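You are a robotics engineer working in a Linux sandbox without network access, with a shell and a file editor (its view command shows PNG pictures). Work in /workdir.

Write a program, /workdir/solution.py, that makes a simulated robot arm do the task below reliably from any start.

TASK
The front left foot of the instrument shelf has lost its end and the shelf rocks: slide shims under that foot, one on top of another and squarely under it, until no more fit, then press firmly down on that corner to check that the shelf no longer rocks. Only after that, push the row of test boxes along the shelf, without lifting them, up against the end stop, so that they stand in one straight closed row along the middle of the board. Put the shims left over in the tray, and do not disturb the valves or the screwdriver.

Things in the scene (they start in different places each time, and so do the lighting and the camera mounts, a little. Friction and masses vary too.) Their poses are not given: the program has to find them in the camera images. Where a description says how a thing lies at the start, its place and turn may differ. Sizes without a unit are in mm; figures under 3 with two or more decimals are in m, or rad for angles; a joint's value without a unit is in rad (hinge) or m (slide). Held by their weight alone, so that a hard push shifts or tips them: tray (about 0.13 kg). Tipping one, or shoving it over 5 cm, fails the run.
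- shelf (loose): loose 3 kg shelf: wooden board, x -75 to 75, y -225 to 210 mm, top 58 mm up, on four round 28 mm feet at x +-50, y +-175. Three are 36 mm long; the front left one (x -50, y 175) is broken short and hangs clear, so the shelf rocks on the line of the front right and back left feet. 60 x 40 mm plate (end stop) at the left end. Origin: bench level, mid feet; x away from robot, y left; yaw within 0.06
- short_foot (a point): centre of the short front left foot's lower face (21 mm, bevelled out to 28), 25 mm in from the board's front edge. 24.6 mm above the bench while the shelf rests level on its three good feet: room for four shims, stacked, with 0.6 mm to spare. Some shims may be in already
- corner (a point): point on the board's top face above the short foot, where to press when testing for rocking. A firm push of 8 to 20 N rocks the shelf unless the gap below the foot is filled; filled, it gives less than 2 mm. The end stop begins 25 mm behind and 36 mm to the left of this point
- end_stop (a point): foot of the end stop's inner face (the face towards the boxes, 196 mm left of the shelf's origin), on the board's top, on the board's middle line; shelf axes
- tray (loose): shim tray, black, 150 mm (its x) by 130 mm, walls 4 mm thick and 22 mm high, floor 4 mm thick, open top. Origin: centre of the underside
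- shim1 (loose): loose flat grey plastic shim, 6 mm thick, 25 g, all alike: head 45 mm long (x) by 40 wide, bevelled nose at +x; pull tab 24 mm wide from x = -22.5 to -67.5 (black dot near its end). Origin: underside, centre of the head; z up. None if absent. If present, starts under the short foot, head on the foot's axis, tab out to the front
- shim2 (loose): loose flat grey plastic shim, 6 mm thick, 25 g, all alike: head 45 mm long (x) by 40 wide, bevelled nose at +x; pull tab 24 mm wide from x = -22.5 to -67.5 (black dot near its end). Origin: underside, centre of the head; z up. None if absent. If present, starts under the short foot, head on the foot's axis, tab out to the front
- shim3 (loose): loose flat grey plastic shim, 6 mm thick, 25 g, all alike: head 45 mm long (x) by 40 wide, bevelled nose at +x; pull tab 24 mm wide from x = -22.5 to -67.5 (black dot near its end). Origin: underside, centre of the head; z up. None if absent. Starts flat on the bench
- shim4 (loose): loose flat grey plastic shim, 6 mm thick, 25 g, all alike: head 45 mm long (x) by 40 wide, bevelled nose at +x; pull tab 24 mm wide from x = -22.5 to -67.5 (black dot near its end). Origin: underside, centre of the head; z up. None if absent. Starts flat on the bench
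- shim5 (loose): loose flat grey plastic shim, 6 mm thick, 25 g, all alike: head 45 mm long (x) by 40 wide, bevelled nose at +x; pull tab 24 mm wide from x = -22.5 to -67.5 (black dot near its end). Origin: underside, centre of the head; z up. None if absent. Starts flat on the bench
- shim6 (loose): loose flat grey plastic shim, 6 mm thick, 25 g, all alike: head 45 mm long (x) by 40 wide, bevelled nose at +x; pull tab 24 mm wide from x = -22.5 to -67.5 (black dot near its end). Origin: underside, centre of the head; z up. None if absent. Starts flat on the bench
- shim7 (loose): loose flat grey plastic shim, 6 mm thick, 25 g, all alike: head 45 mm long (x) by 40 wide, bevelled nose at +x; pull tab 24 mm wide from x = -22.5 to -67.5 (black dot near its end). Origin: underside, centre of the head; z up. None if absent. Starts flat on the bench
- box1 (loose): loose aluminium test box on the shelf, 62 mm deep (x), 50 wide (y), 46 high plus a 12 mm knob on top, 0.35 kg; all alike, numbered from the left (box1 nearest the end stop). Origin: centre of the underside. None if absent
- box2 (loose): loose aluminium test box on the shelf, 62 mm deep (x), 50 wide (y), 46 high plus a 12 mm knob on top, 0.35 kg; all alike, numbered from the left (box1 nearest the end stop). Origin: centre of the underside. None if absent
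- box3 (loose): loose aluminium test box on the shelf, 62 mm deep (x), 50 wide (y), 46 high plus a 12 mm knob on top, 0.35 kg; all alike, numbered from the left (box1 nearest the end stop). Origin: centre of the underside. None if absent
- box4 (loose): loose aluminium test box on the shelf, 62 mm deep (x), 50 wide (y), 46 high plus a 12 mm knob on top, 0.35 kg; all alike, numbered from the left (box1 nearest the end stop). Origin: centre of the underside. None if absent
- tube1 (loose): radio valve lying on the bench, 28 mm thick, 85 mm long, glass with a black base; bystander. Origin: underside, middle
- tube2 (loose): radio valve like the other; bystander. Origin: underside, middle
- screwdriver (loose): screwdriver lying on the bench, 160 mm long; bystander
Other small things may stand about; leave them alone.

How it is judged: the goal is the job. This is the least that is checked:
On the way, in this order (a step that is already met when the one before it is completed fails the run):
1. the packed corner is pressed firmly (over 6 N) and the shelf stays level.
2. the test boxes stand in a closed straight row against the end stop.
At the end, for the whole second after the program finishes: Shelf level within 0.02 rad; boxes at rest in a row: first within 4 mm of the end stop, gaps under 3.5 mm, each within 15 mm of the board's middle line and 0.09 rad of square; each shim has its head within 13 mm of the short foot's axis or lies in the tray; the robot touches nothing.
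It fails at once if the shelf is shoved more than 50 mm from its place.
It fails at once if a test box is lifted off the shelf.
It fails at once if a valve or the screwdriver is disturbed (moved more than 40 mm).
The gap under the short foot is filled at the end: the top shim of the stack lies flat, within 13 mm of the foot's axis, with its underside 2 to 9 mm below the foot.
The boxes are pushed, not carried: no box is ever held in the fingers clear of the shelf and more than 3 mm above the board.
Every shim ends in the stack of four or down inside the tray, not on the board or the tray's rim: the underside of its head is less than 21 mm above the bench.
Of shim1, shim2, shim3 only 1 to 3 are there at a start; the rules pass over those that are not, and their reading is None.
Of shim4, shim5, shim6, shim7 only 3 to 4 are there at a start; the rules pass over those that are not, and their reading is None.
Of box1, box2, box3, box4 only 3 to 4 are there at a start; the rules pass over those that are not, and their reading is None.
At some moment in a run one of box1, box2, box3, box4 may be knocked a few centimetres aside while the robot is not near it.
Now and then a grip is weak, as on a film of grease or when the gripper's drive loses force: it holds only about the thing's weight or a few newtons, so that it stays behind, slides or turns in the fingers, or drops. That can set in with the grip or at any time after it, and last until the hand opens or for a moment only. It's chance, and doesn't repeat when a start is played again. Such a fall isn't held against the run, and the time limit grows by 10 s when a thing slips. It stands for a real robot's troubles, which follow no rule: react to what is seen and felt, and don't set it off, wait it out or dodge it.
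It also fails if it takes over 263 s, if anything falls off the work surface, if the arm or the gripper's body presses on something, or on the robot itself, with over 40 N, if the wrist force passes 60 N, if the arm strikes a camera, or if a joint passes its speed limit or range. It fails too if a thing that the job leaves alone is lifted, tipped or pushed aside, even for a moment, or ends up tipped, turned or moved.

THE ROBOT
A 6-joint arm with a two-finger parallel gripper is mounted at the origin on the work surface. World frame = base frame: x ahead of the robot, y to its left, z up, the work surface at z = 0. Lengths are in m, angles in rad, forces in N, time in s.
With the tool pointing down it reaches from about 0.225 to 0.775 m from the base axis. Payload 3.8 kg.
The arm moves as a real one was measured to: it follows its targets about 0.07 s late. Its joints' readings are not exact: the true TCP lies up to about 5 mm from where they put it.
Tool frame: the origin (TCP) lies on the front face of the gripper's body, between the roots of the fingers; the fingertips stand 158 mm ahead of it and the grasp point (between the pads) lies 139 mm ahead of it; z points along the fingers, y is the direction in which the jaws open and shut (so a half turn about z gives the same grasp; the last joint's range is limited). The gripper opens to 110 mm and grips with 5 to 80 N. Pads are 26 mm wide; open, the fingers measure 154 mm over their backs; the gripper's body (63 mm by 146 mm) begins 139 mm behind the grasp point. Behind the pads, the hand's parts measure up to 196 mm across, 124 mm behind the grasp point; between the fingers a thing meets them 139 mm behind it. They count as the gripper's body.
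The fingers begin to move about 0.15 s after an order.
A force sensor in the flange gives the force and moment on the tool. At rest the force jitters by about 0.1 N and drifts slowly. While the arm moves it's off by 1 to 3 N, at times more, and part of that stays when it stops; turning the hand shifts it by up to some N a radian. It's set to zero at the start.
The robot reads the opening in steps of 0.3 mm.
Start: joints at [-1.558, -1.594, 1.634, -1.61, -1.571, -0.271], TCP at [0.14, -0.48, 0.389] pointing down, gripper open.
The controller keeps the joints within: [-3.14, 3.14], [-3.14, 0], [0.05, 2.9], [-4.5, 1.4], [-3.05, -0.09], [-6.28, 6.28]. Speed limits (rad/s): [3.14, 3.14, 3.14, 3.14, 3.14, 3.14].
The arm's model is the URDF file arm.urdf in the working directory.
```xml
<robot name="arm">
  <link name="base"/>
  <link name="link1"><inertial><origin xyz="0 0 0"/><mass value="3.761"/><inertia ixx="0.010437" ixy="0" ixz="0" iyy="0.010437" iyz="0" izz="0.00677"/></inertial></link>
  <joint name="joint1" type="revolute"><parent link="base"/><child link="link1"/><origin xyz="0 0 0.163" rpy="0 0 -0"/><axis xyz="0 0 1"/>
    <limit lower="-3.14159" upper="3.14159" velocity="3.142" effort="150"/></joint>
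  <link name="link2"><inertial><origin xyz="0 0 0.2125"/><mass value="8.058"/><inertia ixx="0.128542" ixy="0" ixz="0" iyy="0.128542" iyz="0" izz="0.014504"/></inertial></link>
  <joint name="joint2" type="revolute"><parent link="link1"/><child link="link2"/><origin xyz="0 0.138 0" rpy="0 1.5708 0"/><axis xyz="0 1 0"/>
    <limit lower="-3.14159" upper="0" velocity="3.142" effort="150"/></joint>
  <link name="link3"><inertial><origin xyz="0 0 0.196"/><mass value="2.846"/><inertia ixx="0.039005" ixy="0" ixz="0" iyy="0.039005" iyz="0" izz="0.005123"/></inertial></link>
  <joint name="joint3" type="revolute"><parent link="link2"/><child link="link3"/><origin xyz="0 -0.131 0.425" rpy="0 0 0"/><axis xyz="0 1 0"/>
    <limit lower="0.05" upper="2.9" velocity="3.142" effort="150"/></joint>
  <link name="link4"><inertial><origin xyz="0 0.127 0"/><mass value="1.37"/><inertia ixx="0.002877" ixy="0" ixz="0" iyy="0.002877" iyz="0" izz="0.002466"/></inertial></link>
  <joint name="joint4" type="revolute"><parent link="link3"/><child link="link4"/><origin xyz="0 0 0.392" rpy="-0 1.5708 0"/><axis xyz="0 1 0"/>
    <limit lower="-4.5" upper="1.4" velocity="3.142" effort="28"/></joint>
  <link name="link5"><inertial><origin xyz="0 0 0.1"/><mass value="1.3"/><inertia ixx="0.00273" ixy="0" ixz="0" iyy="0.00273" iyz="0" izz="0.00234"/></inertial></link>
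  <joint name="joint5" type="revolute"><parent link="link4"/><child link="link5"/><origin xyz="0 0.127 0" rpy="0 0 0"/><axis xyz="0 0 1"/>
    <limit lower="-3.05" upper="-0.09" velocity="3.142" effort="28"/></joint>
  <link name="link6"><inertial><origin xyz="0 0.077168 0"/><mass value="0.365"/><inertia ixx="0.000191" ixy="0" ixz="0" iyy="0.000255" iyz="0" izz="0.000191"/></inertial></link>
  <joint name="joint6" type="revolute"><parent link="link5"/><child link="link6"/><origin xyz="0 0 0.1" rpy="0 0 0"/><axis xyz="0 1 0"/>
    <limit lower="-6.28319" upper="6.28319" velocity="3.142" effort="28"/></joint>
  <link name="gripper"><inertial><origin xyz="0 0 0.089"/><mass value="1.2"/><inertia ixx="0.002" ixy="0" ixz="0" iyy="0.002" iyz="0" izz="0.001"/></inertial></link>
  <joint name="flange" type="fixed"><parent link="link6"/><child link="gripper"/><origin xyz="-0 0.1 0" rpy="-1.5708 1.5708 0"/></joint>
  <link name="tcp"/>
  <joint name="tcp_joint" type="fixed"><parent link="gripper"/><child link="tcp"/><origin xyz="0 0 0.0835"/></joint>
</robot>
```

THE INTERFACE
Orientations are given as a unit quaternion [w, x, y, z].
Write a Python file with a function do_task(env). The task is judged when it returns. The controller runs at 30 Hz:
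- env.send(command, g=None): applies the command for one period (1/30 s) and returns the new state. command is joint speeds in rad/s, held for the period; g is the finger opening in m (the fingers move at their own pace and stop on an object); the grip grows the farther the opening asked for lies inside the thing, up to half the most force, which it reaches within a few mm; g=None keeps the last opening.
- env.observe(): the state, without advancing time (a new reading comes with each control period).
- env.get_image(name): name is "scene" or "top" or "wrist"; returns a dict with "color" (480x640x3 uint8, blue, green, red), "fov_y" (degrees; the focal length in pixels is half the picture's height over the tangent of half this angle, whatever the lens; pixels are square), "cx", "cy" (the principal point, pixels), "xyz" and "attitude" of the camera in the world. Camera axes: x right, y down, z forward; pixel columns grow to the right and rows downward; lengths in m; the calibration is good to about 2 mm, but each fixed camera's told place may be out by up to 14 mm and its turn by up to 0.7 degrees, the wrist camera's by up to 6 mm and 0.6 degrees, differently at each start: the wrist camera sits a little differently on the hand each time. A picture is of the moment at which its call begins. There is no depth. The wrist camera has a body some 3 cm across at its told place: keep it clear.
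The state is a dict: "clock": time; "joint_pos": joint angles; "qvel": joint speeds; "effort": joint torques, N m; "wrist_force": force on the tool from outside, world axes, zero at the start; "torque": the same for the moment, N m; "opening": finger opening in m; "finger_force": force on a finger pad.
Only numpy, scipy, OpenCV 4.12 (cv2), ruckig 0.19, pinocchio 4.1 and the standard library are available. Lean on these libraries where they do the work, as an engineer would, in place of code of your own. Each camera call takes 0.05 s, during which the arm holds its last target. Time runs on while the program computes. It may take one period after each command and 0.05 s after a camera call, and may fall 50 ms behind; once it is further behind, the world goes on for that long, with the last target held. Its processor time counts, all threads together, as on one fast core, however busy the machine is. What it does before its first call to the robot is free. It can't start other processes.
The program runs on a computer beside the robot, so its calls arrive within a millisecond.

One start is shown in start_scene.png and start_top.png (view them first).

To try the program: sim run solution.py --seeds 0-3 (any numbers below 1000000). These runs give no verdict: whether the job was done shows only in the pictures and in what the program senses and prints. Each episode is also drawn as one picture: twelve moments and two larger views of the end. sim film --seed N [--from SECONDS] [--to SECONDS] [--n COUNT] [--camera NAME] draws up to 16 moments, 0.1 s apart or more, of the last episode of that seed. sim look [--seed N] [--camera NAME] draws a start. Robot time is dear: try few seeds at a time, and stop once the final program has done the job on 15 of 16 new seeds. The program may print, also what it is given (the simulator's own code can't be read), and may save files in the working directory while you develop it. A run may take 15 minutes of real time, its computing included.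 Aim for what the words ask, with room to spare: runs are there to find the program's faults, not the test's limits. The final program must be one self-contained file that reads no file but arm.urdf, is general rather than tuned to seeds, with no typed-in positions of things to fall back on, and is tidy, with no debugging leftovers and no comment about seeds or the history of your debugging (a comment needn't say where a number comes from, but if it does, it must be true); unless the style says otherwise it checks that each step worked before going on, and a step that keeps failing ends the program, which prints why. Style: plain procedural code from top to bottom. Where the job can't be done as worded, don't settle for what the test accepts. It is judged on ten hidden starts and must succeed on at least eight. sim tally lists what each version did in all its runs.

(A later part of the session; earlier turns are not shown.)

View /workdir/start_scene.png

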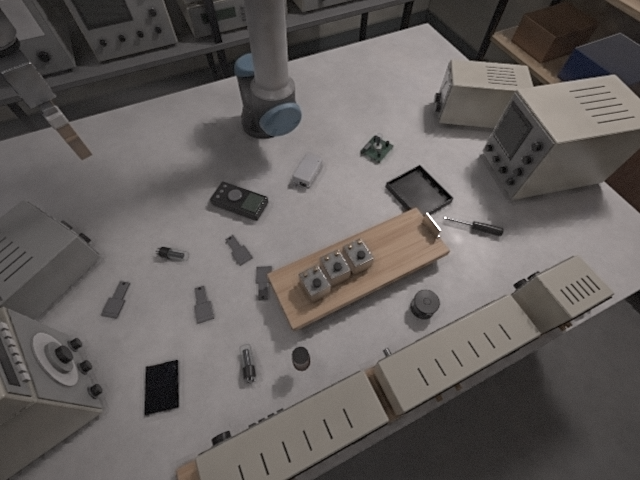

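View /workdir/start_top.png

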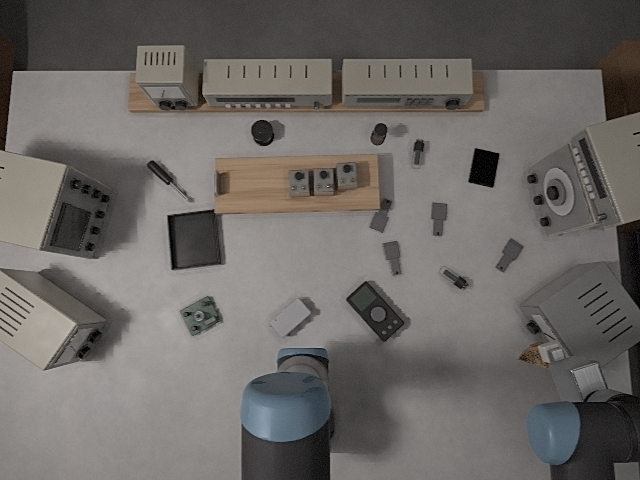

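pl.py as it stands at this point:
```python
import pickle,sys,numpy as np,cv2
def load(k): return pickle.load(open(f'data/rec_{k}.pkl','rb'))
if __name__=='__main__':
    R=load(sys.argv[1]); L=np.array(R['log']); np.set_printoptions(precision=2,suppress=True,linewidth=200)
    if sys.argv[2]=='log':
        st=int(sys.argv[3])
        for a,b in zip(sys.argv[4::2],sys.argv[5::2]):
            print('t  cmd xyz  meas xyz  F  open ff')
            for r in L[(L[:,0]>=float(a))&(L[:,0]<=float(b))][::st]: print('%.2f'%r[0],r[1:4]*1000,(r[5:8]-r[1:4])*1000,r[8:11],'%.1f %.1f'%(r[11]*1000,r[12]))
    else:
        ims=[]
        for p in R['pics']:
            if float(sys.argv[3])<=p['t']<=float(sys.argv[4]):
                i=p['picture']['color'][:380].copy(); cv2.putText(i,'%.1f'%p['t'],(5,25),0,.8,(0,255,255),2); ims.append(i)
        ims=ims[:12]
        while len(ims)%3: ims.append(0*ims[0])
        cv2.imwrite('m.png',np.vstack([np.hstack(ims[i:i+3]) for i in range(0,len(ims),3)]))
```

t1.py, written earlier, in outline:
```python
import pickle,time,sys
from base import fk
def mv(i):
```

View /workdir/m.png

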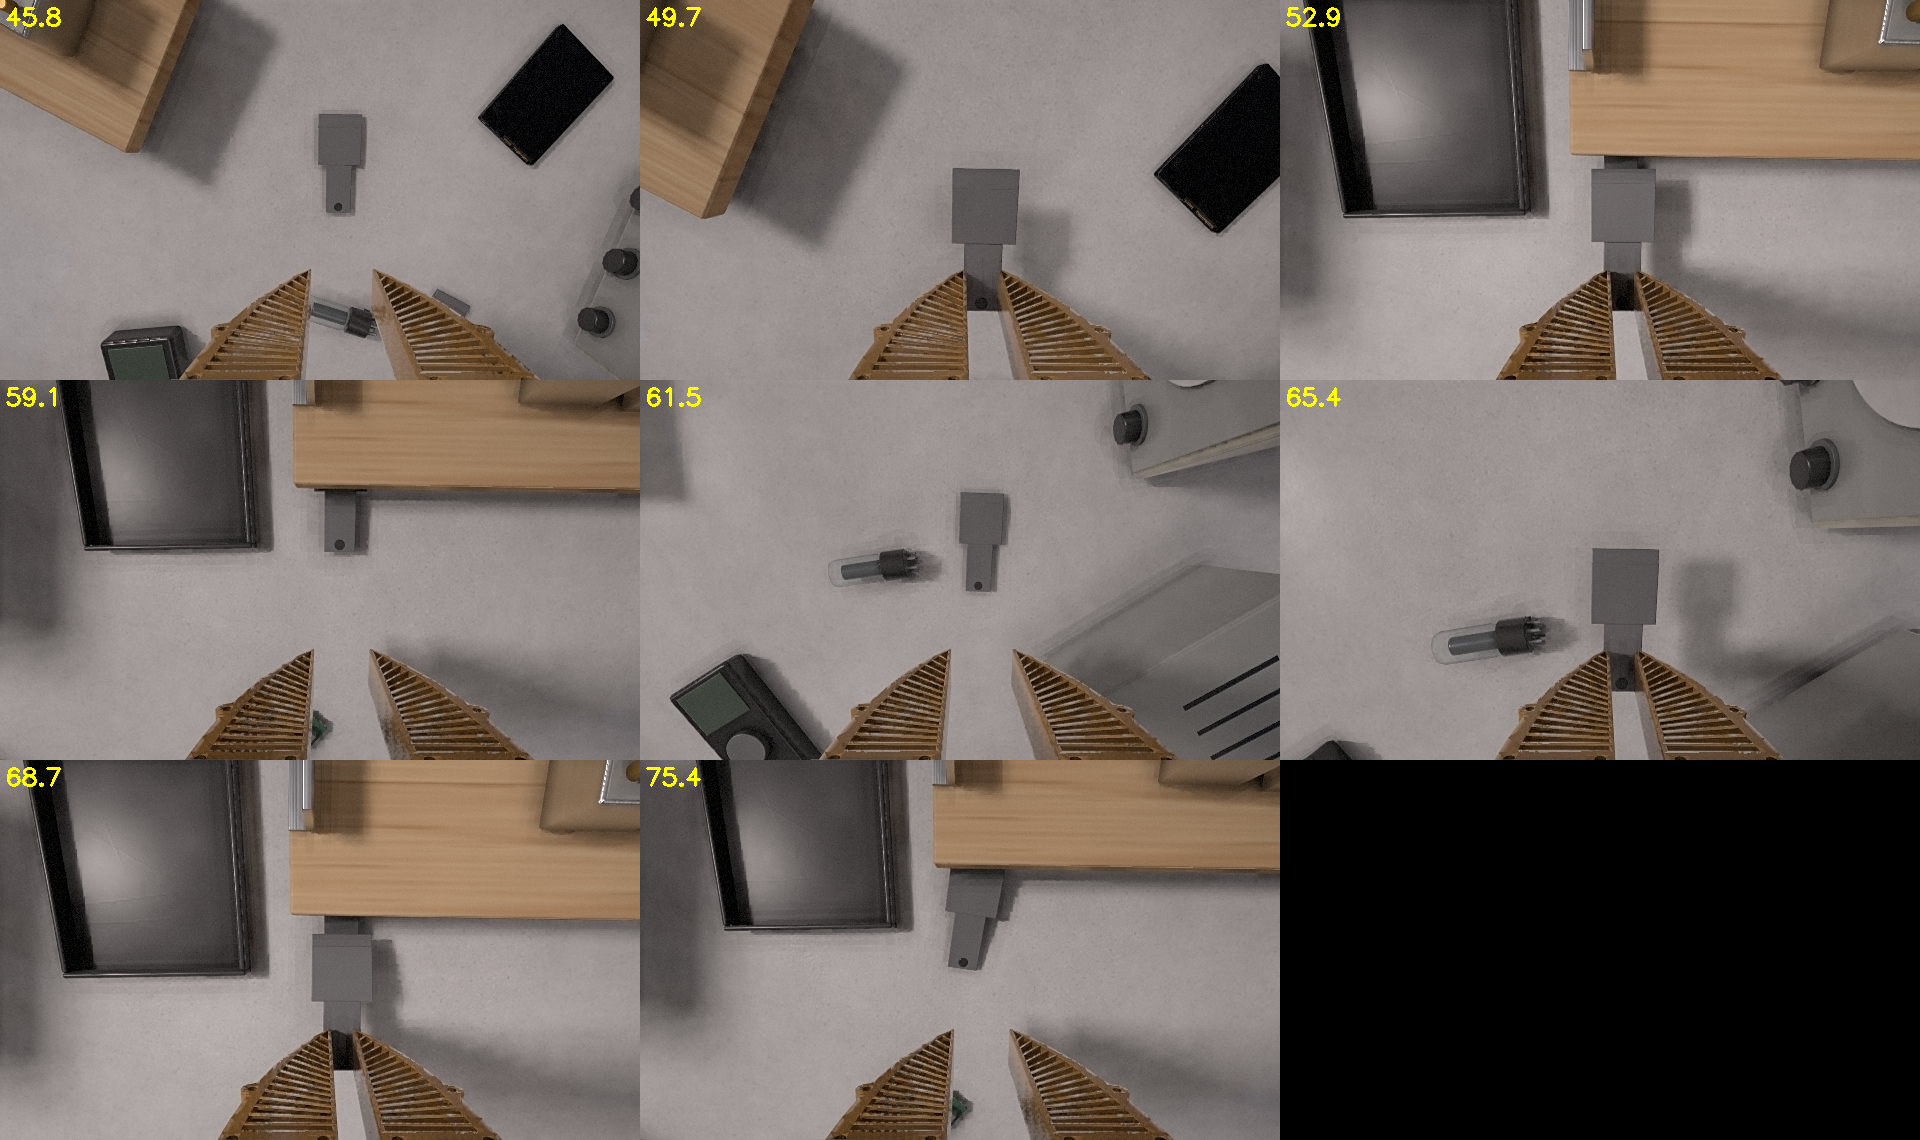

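```bash
cd /workdir; python3 pl.py 3054_-211 log 10 31 37 48.5 55 65 69.5 | awk '{print $1,$(NF-1),$NF}' | tr '\n' '|'; cat > x4.py <<'EOF'
ALL=np.arange(60)*np.pi/30
def feel(travel,speed,force,tips=True):
    zero=rest(0.3); start=arm.pose
    for k in range(int(travel/speed/DT)):
        tick(start-[0,0,speed*k*DT,0])
        if arm.state['wrist_force'][2]-zero[2]>force or tips and arm.state['finger_force']>.2:
            z=hand_now()[2]; back_off(); return z
def do_task(env):
    arm.env=env; arm.state=env.observe(); arm.q=np.array(arm.state['joint_pos']); arm.pose=hand_pose(arm.q)
    top=look('top'); cell.shelf=rough_shelf(top); vs=[]
    for x,y,z,h in((-.16,-.3,.22,0),(-.06,0,.22,-1.57),(-.06,0,.22,0),(-.06,0,.22,1.57)):
        move(offset(cell.shelf,x,y,z,h)); vs.append(look())
    fit_board(vs,[.1,.1,.003,.1],[.004]*3+[.01]*3,(30,10,4)); fit_board([top],[1e-6]*4,[.01]*3+[.008]*3,(14,6,3))
    f=find(top,SHIM,np.r_[.48,-.05,cell.shelf[2],0],(.24,.6),ALL,.0025,.5,.8)
    foot=offset(cell.shelf,*FOOT)
    s=sorted([x for x in f if distance(x.pose,foot)>.05],key=lambda x:distance(x.pose,foot))[0]; s.pose[3]=wrap(s.pose[3]); arm.grip=.04
    move(offset(s.pose,-.1,0,.13)); g=find(look(),SHIM,s.pose,(.02,.02),np.arange(-3,4)*.1,.001,.4,.7)[0]
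    move(offset(g.pose,-.054,0,.1)); move(offset(g.pose,-.054,0,.006),.3)
    for cmd,up in ((.023,.0004),(.022,.0004),(.021,.0004),(.014,.0004),(.022,.001),(.014,.001),(.0225,.0004)):
        z=feel(.02,.006,2)
        move(at_height(arm.pose,z+up)); o=set_jaws(cmd); say(f'cmd {cmd} up {up} z {z:.5f} open {o:.4f} {arm.state["finger_force"]:.1f}')
        move(at_height(arm.pose,.05),.2); p=arm.pose.copy()
        for k in range(2): move(offset(p,0,-.08,0,.5),.4); move(p,.4)
        v=look(); h=refine(v,SHIM,offset(arm.pose,.054,0,-.0008),True,np.zeros_like(v.hand)); say(f' held {relative(arm.pose,h.pose).round(4)} {h.score:.2f} open {arm.state["opening"]:.4f} {arm.state["finger_force"]:.1f}')
        move(at_height(arm.pose,z+.006),.2); z2=feel(.01,.005,1.5,False); say(f' down {z2-z-up:.5f}')
        set_jaws(.036); move(at_height(arm.pose,z+.002))
EOF
cat a_head.py b_vision.py c_motion.py x4.py dbg.py > ex4.py; sim run ex4.py --seeds 2
```

```text
t open ff|31.00 39.9 3.6|31.33 39.9 0.2|31.67 20.9 40.0|32.00 20.9 40.0|32.33 20.9 40.0|32.72 20.9 40.0|33.05 20.9 40.0|33.38 20.9 40.0|33.72 20.9 40.0|34.05 20.9 40.0|34.38 20.9 40.0|34.72 20.9 40.0|35.05 20.9 40.0|35.38 20.9 40.0|35.72 20.9 40.0|36.05 20.9 40.0|36.38 20.9 40.0|36.72 20.9 40.0|t open ff|48.50 39.9 3.3|48.83 22.6 5.5|49.17 20.9 40.0|49.50 20.9 40.0|49.88 20.9 40.0|50.22 20.9 40.0|50.55 20.9 40.0|50.88 20.9 40.0|51.22 20.9 40.0|51.55 20.9 40.0|51.88 20.9 40.0|52.22 20.9 40.0|52.55 16.1 40.0|52.88 16.1 40.0|53.27 16.1 40.0|53.60 16.1 40.0|53.93 16.1 40.0|54.27 16.1 40.0|54.60 16.1 40.0|54.93 16.1 40.0|t open ff|65.00 16.7 40.0|65.33 16.7 40.0|65.72 16.7 40.0|66.05 16.7 40.0|66.38 16.7 40.0|66.72 16.7 40.0|67.05 16.7 40.0|67.38 14.9 33.8|67.72 14.9 34.1|68.05 14.9 34.1|68.38 14.9 34.1|68.72 14.9 34.1|69.10 14.9 40.0|69.43 15.2 40.0|seed 2: ran (61.55 s, 0.27 s of it while the program computed)
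  peaks (forces smoothed over 0.04 s; joint_speed as a share of its limit): {'wrist_N': 5.63, 'joint_speed': 0.76}
  printed:
    [ 10.4 s] cmd 0.023 up 0.0004 z -0.00237 open 0.0229 3.0
    [ 13.6 s]  held [ 0.0545 -0.0002  0.0019  0.0079] 0.49 open 0.0229 3.0
    [ 15.7 s]  down -0.00009
    [ 17.8 s] cmd 0.022 up 0.0004 z -0.00238 open 0.0221 6.3
    [ 21.0 s]  held [0.0544 0.0002 0.0021 0.0177] 0.50 open 0.0221 6.2
    [ 23.1 s]  down -0.00009
    [ 25.1 s] cmd 0.021 up 0.0004 z -0.00238 open 0.0215 21.7
    [ 28.3 s]  held [ 0.0549 -0.0001  0.0049  0.0067] 0.50 open 0.0215 21.8
    [ 30.4 s]  down -0.00008
    [ 32.5 s] cmd 0.014 up 0.0004 z -0.00238 open 0.0200 19.6
    [ 35.8 s]  held [ 0.0546 -0.0001  0.0044  0.0074] 0.50 open 0.0200 19.6
    [ 37.9 s]  down -0.00008
    [ 39.9 s] cmd 0.022 up 0.001 z -0.00240 open 0.0221 5.5
    [ 43.2 s]  held [0.0543 0.0005 0.001  0.0171] 0.49 open 0.0221 5.5
    [ 45.1 s]  down -0.00017
    [ 47.1 s] cmd 0.014 up 0.001 z -0.00241 open 0.0161 40.0
    [ 50.3 s]  held [0.0545 0.0004 0.0017 0.0224] 0.44 open 0.0161 40.0
    [ 52.3 s]  down -0.00003
    [ 54.3 s] cmd 0.0225 up 0.0004 z -0.00242 open 0.0226 4.6
    [ 57.5 s]  held [0.0545 0.0002 0.0052 0.0086] 0.51 open 0.0226 4.6
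    [ 59.6 s]  down -0.00009
    rec 3054_-211
seed 2 drawn, picture: /workdir/pics/film_8_2.png
1 run
```

```bash
cd /workdir; cat > t3.py <<'EOF'
from t1 import *
r=pickle.load(open('data/s30.pkl','rb')); a,b=mv(r[0]),mv(r[1])
o=[]
for v in (a,b):
    im=cv2.resize(cv2.convertScaleAbs(v.img,alpha=1.3),None,fx=1.5,fy=1.5,interpolation=cv2.INTER_CUBIC); o.append(im)
cv2.imwrite('m.png',np.hstack(o))
EOF
python3 t3.py
```

View /workdir/m.png

```text
Traceback (most recent call last):
  File "/workdir/t3.py", line 2, in <module>
    r=pickle.load(open('data/s30.pkl','rb')); a,b=mv(r[0]),mv(r[1])
                                                           ~~^^^^^^
  File "/workdir/t1.py", line 6, in mv
    p,R=fk(i['q']); v=make_view(i['name'],i,np.r_[p,np.arctan2(-R[1,0],-R[0,0])],i['open']); v.img=i['color'].copy(); return v
                      ~~~~~~~~~^^^^^^^^^^^^^^^^^^^^^^^^^^^^^^^^^^^^^^^^^^^^^^^^^^^^^^^^^^^^
  File "<string>", line 152, in make_view
KeyError: 'scene'
```

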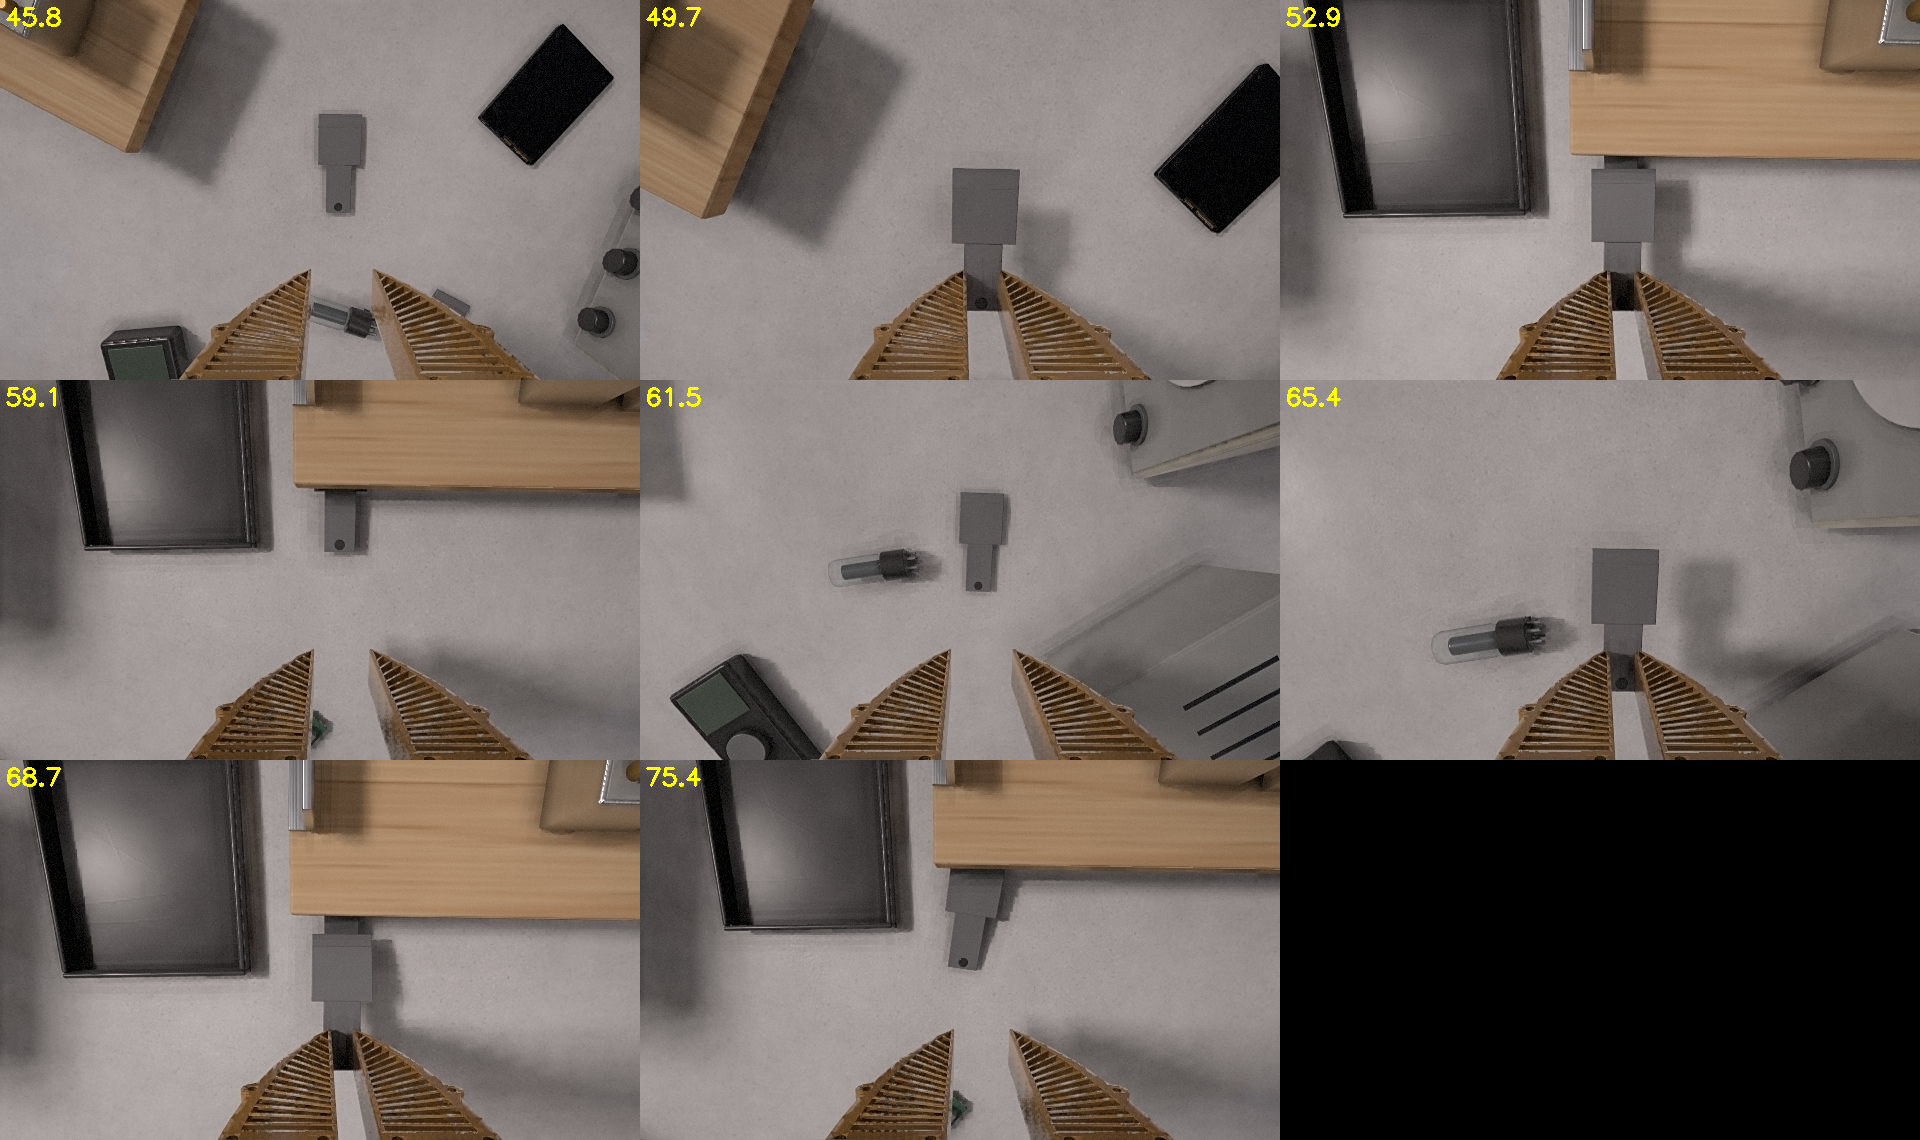

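```bash
cd /workdir; sed -i "s/^r=pickle/cell.mounts['scene']=np.zeros(6); r=pickle/" t3.py; python3 t3.py
```

View /workdir/m.png

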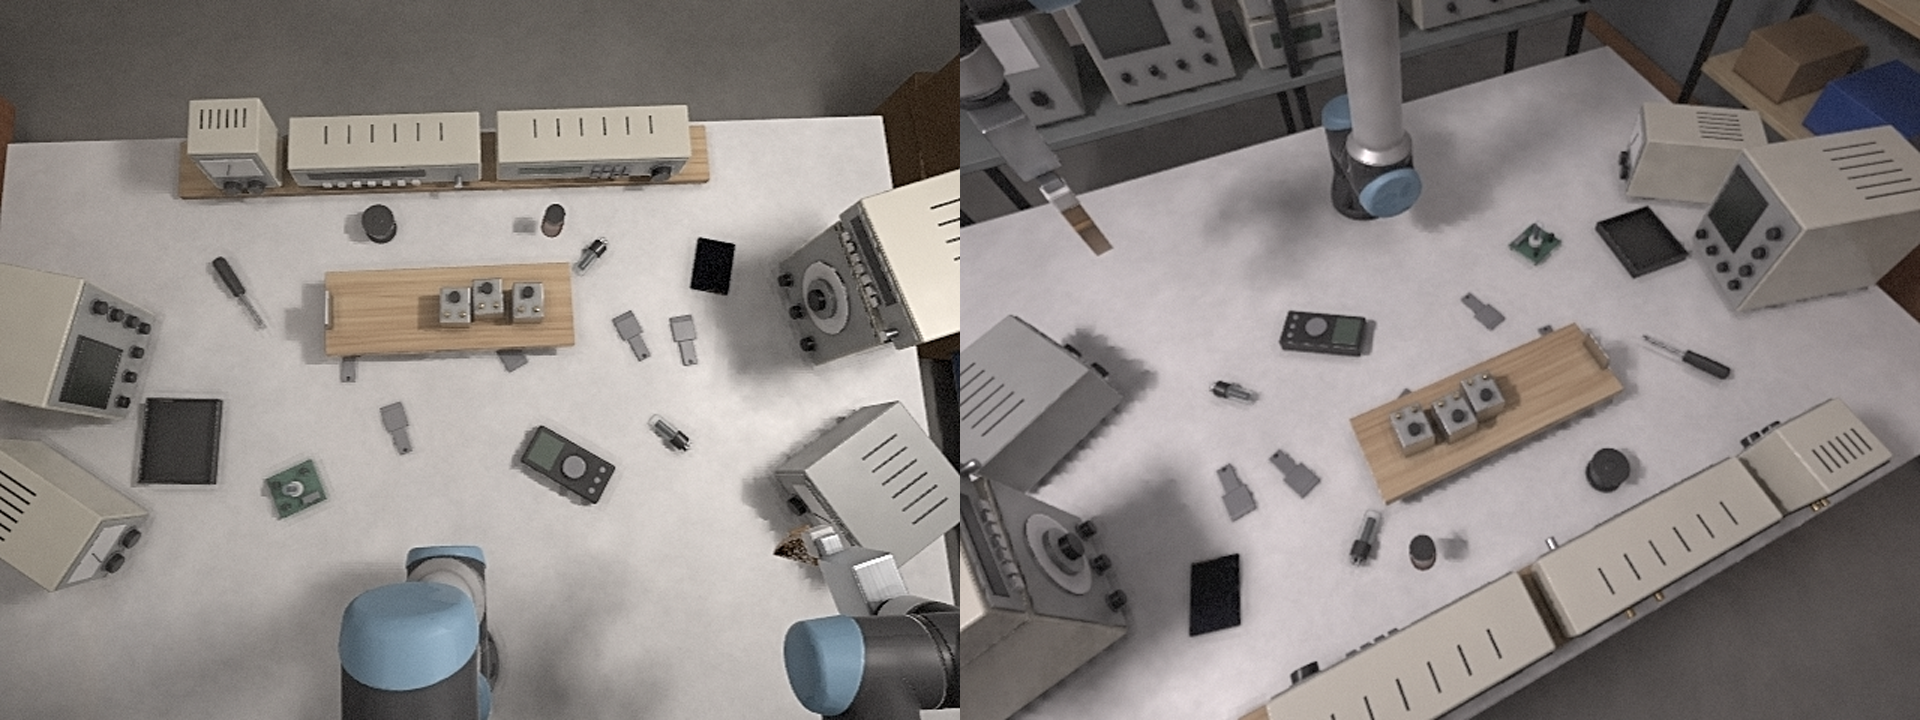

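```bash
cd /workdir; cat >> t3.py <<'EOF'
def tri(p,q):
    p=np.array(p)/1.5; q=(np.array(q)-[960,0])/1.5
    zs=np.arange(-.02,.4,.002); d=[np.linalg.norm(back_project(a,p[None],z)-back_project(b,q[None],z)) for z in zs]; z=zs[np.argmin(d)]
    return back_project(a,p[None],z)[0],min(d)
print('right low top corner',tri((808,466),(1102,392)),'base',tri((775,472),(1120,398)))
print('scope top near',tri((47,408),(1745,150)),'top far',tri((82,279),(1805,228)),'base',tri((132,421),(1690,252)))
print('psu top',tri((88,521),(1645,143)))
print('tray',back_project(a,np.array([[180,440]])/1.5,.02))
print('gen top',tri((862,200),(1028,618)),tri((897,348),(965,480)))
EOF
python3 t3.py
```

```text
right low top corner (array([ 0.2987, -0.608 ,  0.048 ]), np.float64(0.0357656014854531)) base (array([ 0.2896, -0.5738, -0.002 ]), np.float64(0.007228735065179574))
scope top near (array([0.4065, 0.5714, 0.218 ]), np.float64(0.03637532549990966)) top far (array([0.6005, 0.5345, 0.22  ]), np.float64(0.025120533792221157)) base (array([ 0.4056,  0.5693, -0.02  ]), np.float64(0.04525197654275887))
psu top (array([0.2383, 0.5583, 0.114 ]), np.float64(0.0052292264871528224))
tray [[0.3671 0.4621 0.02  ]]
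gen top (array([ 0.6848, -0.6343,  0.246 ]), np.float64(0.042376900030359356)) (array([ 0.4695, -0.6868,  0.198 ]), np.float64(0.007691992874794817))
```

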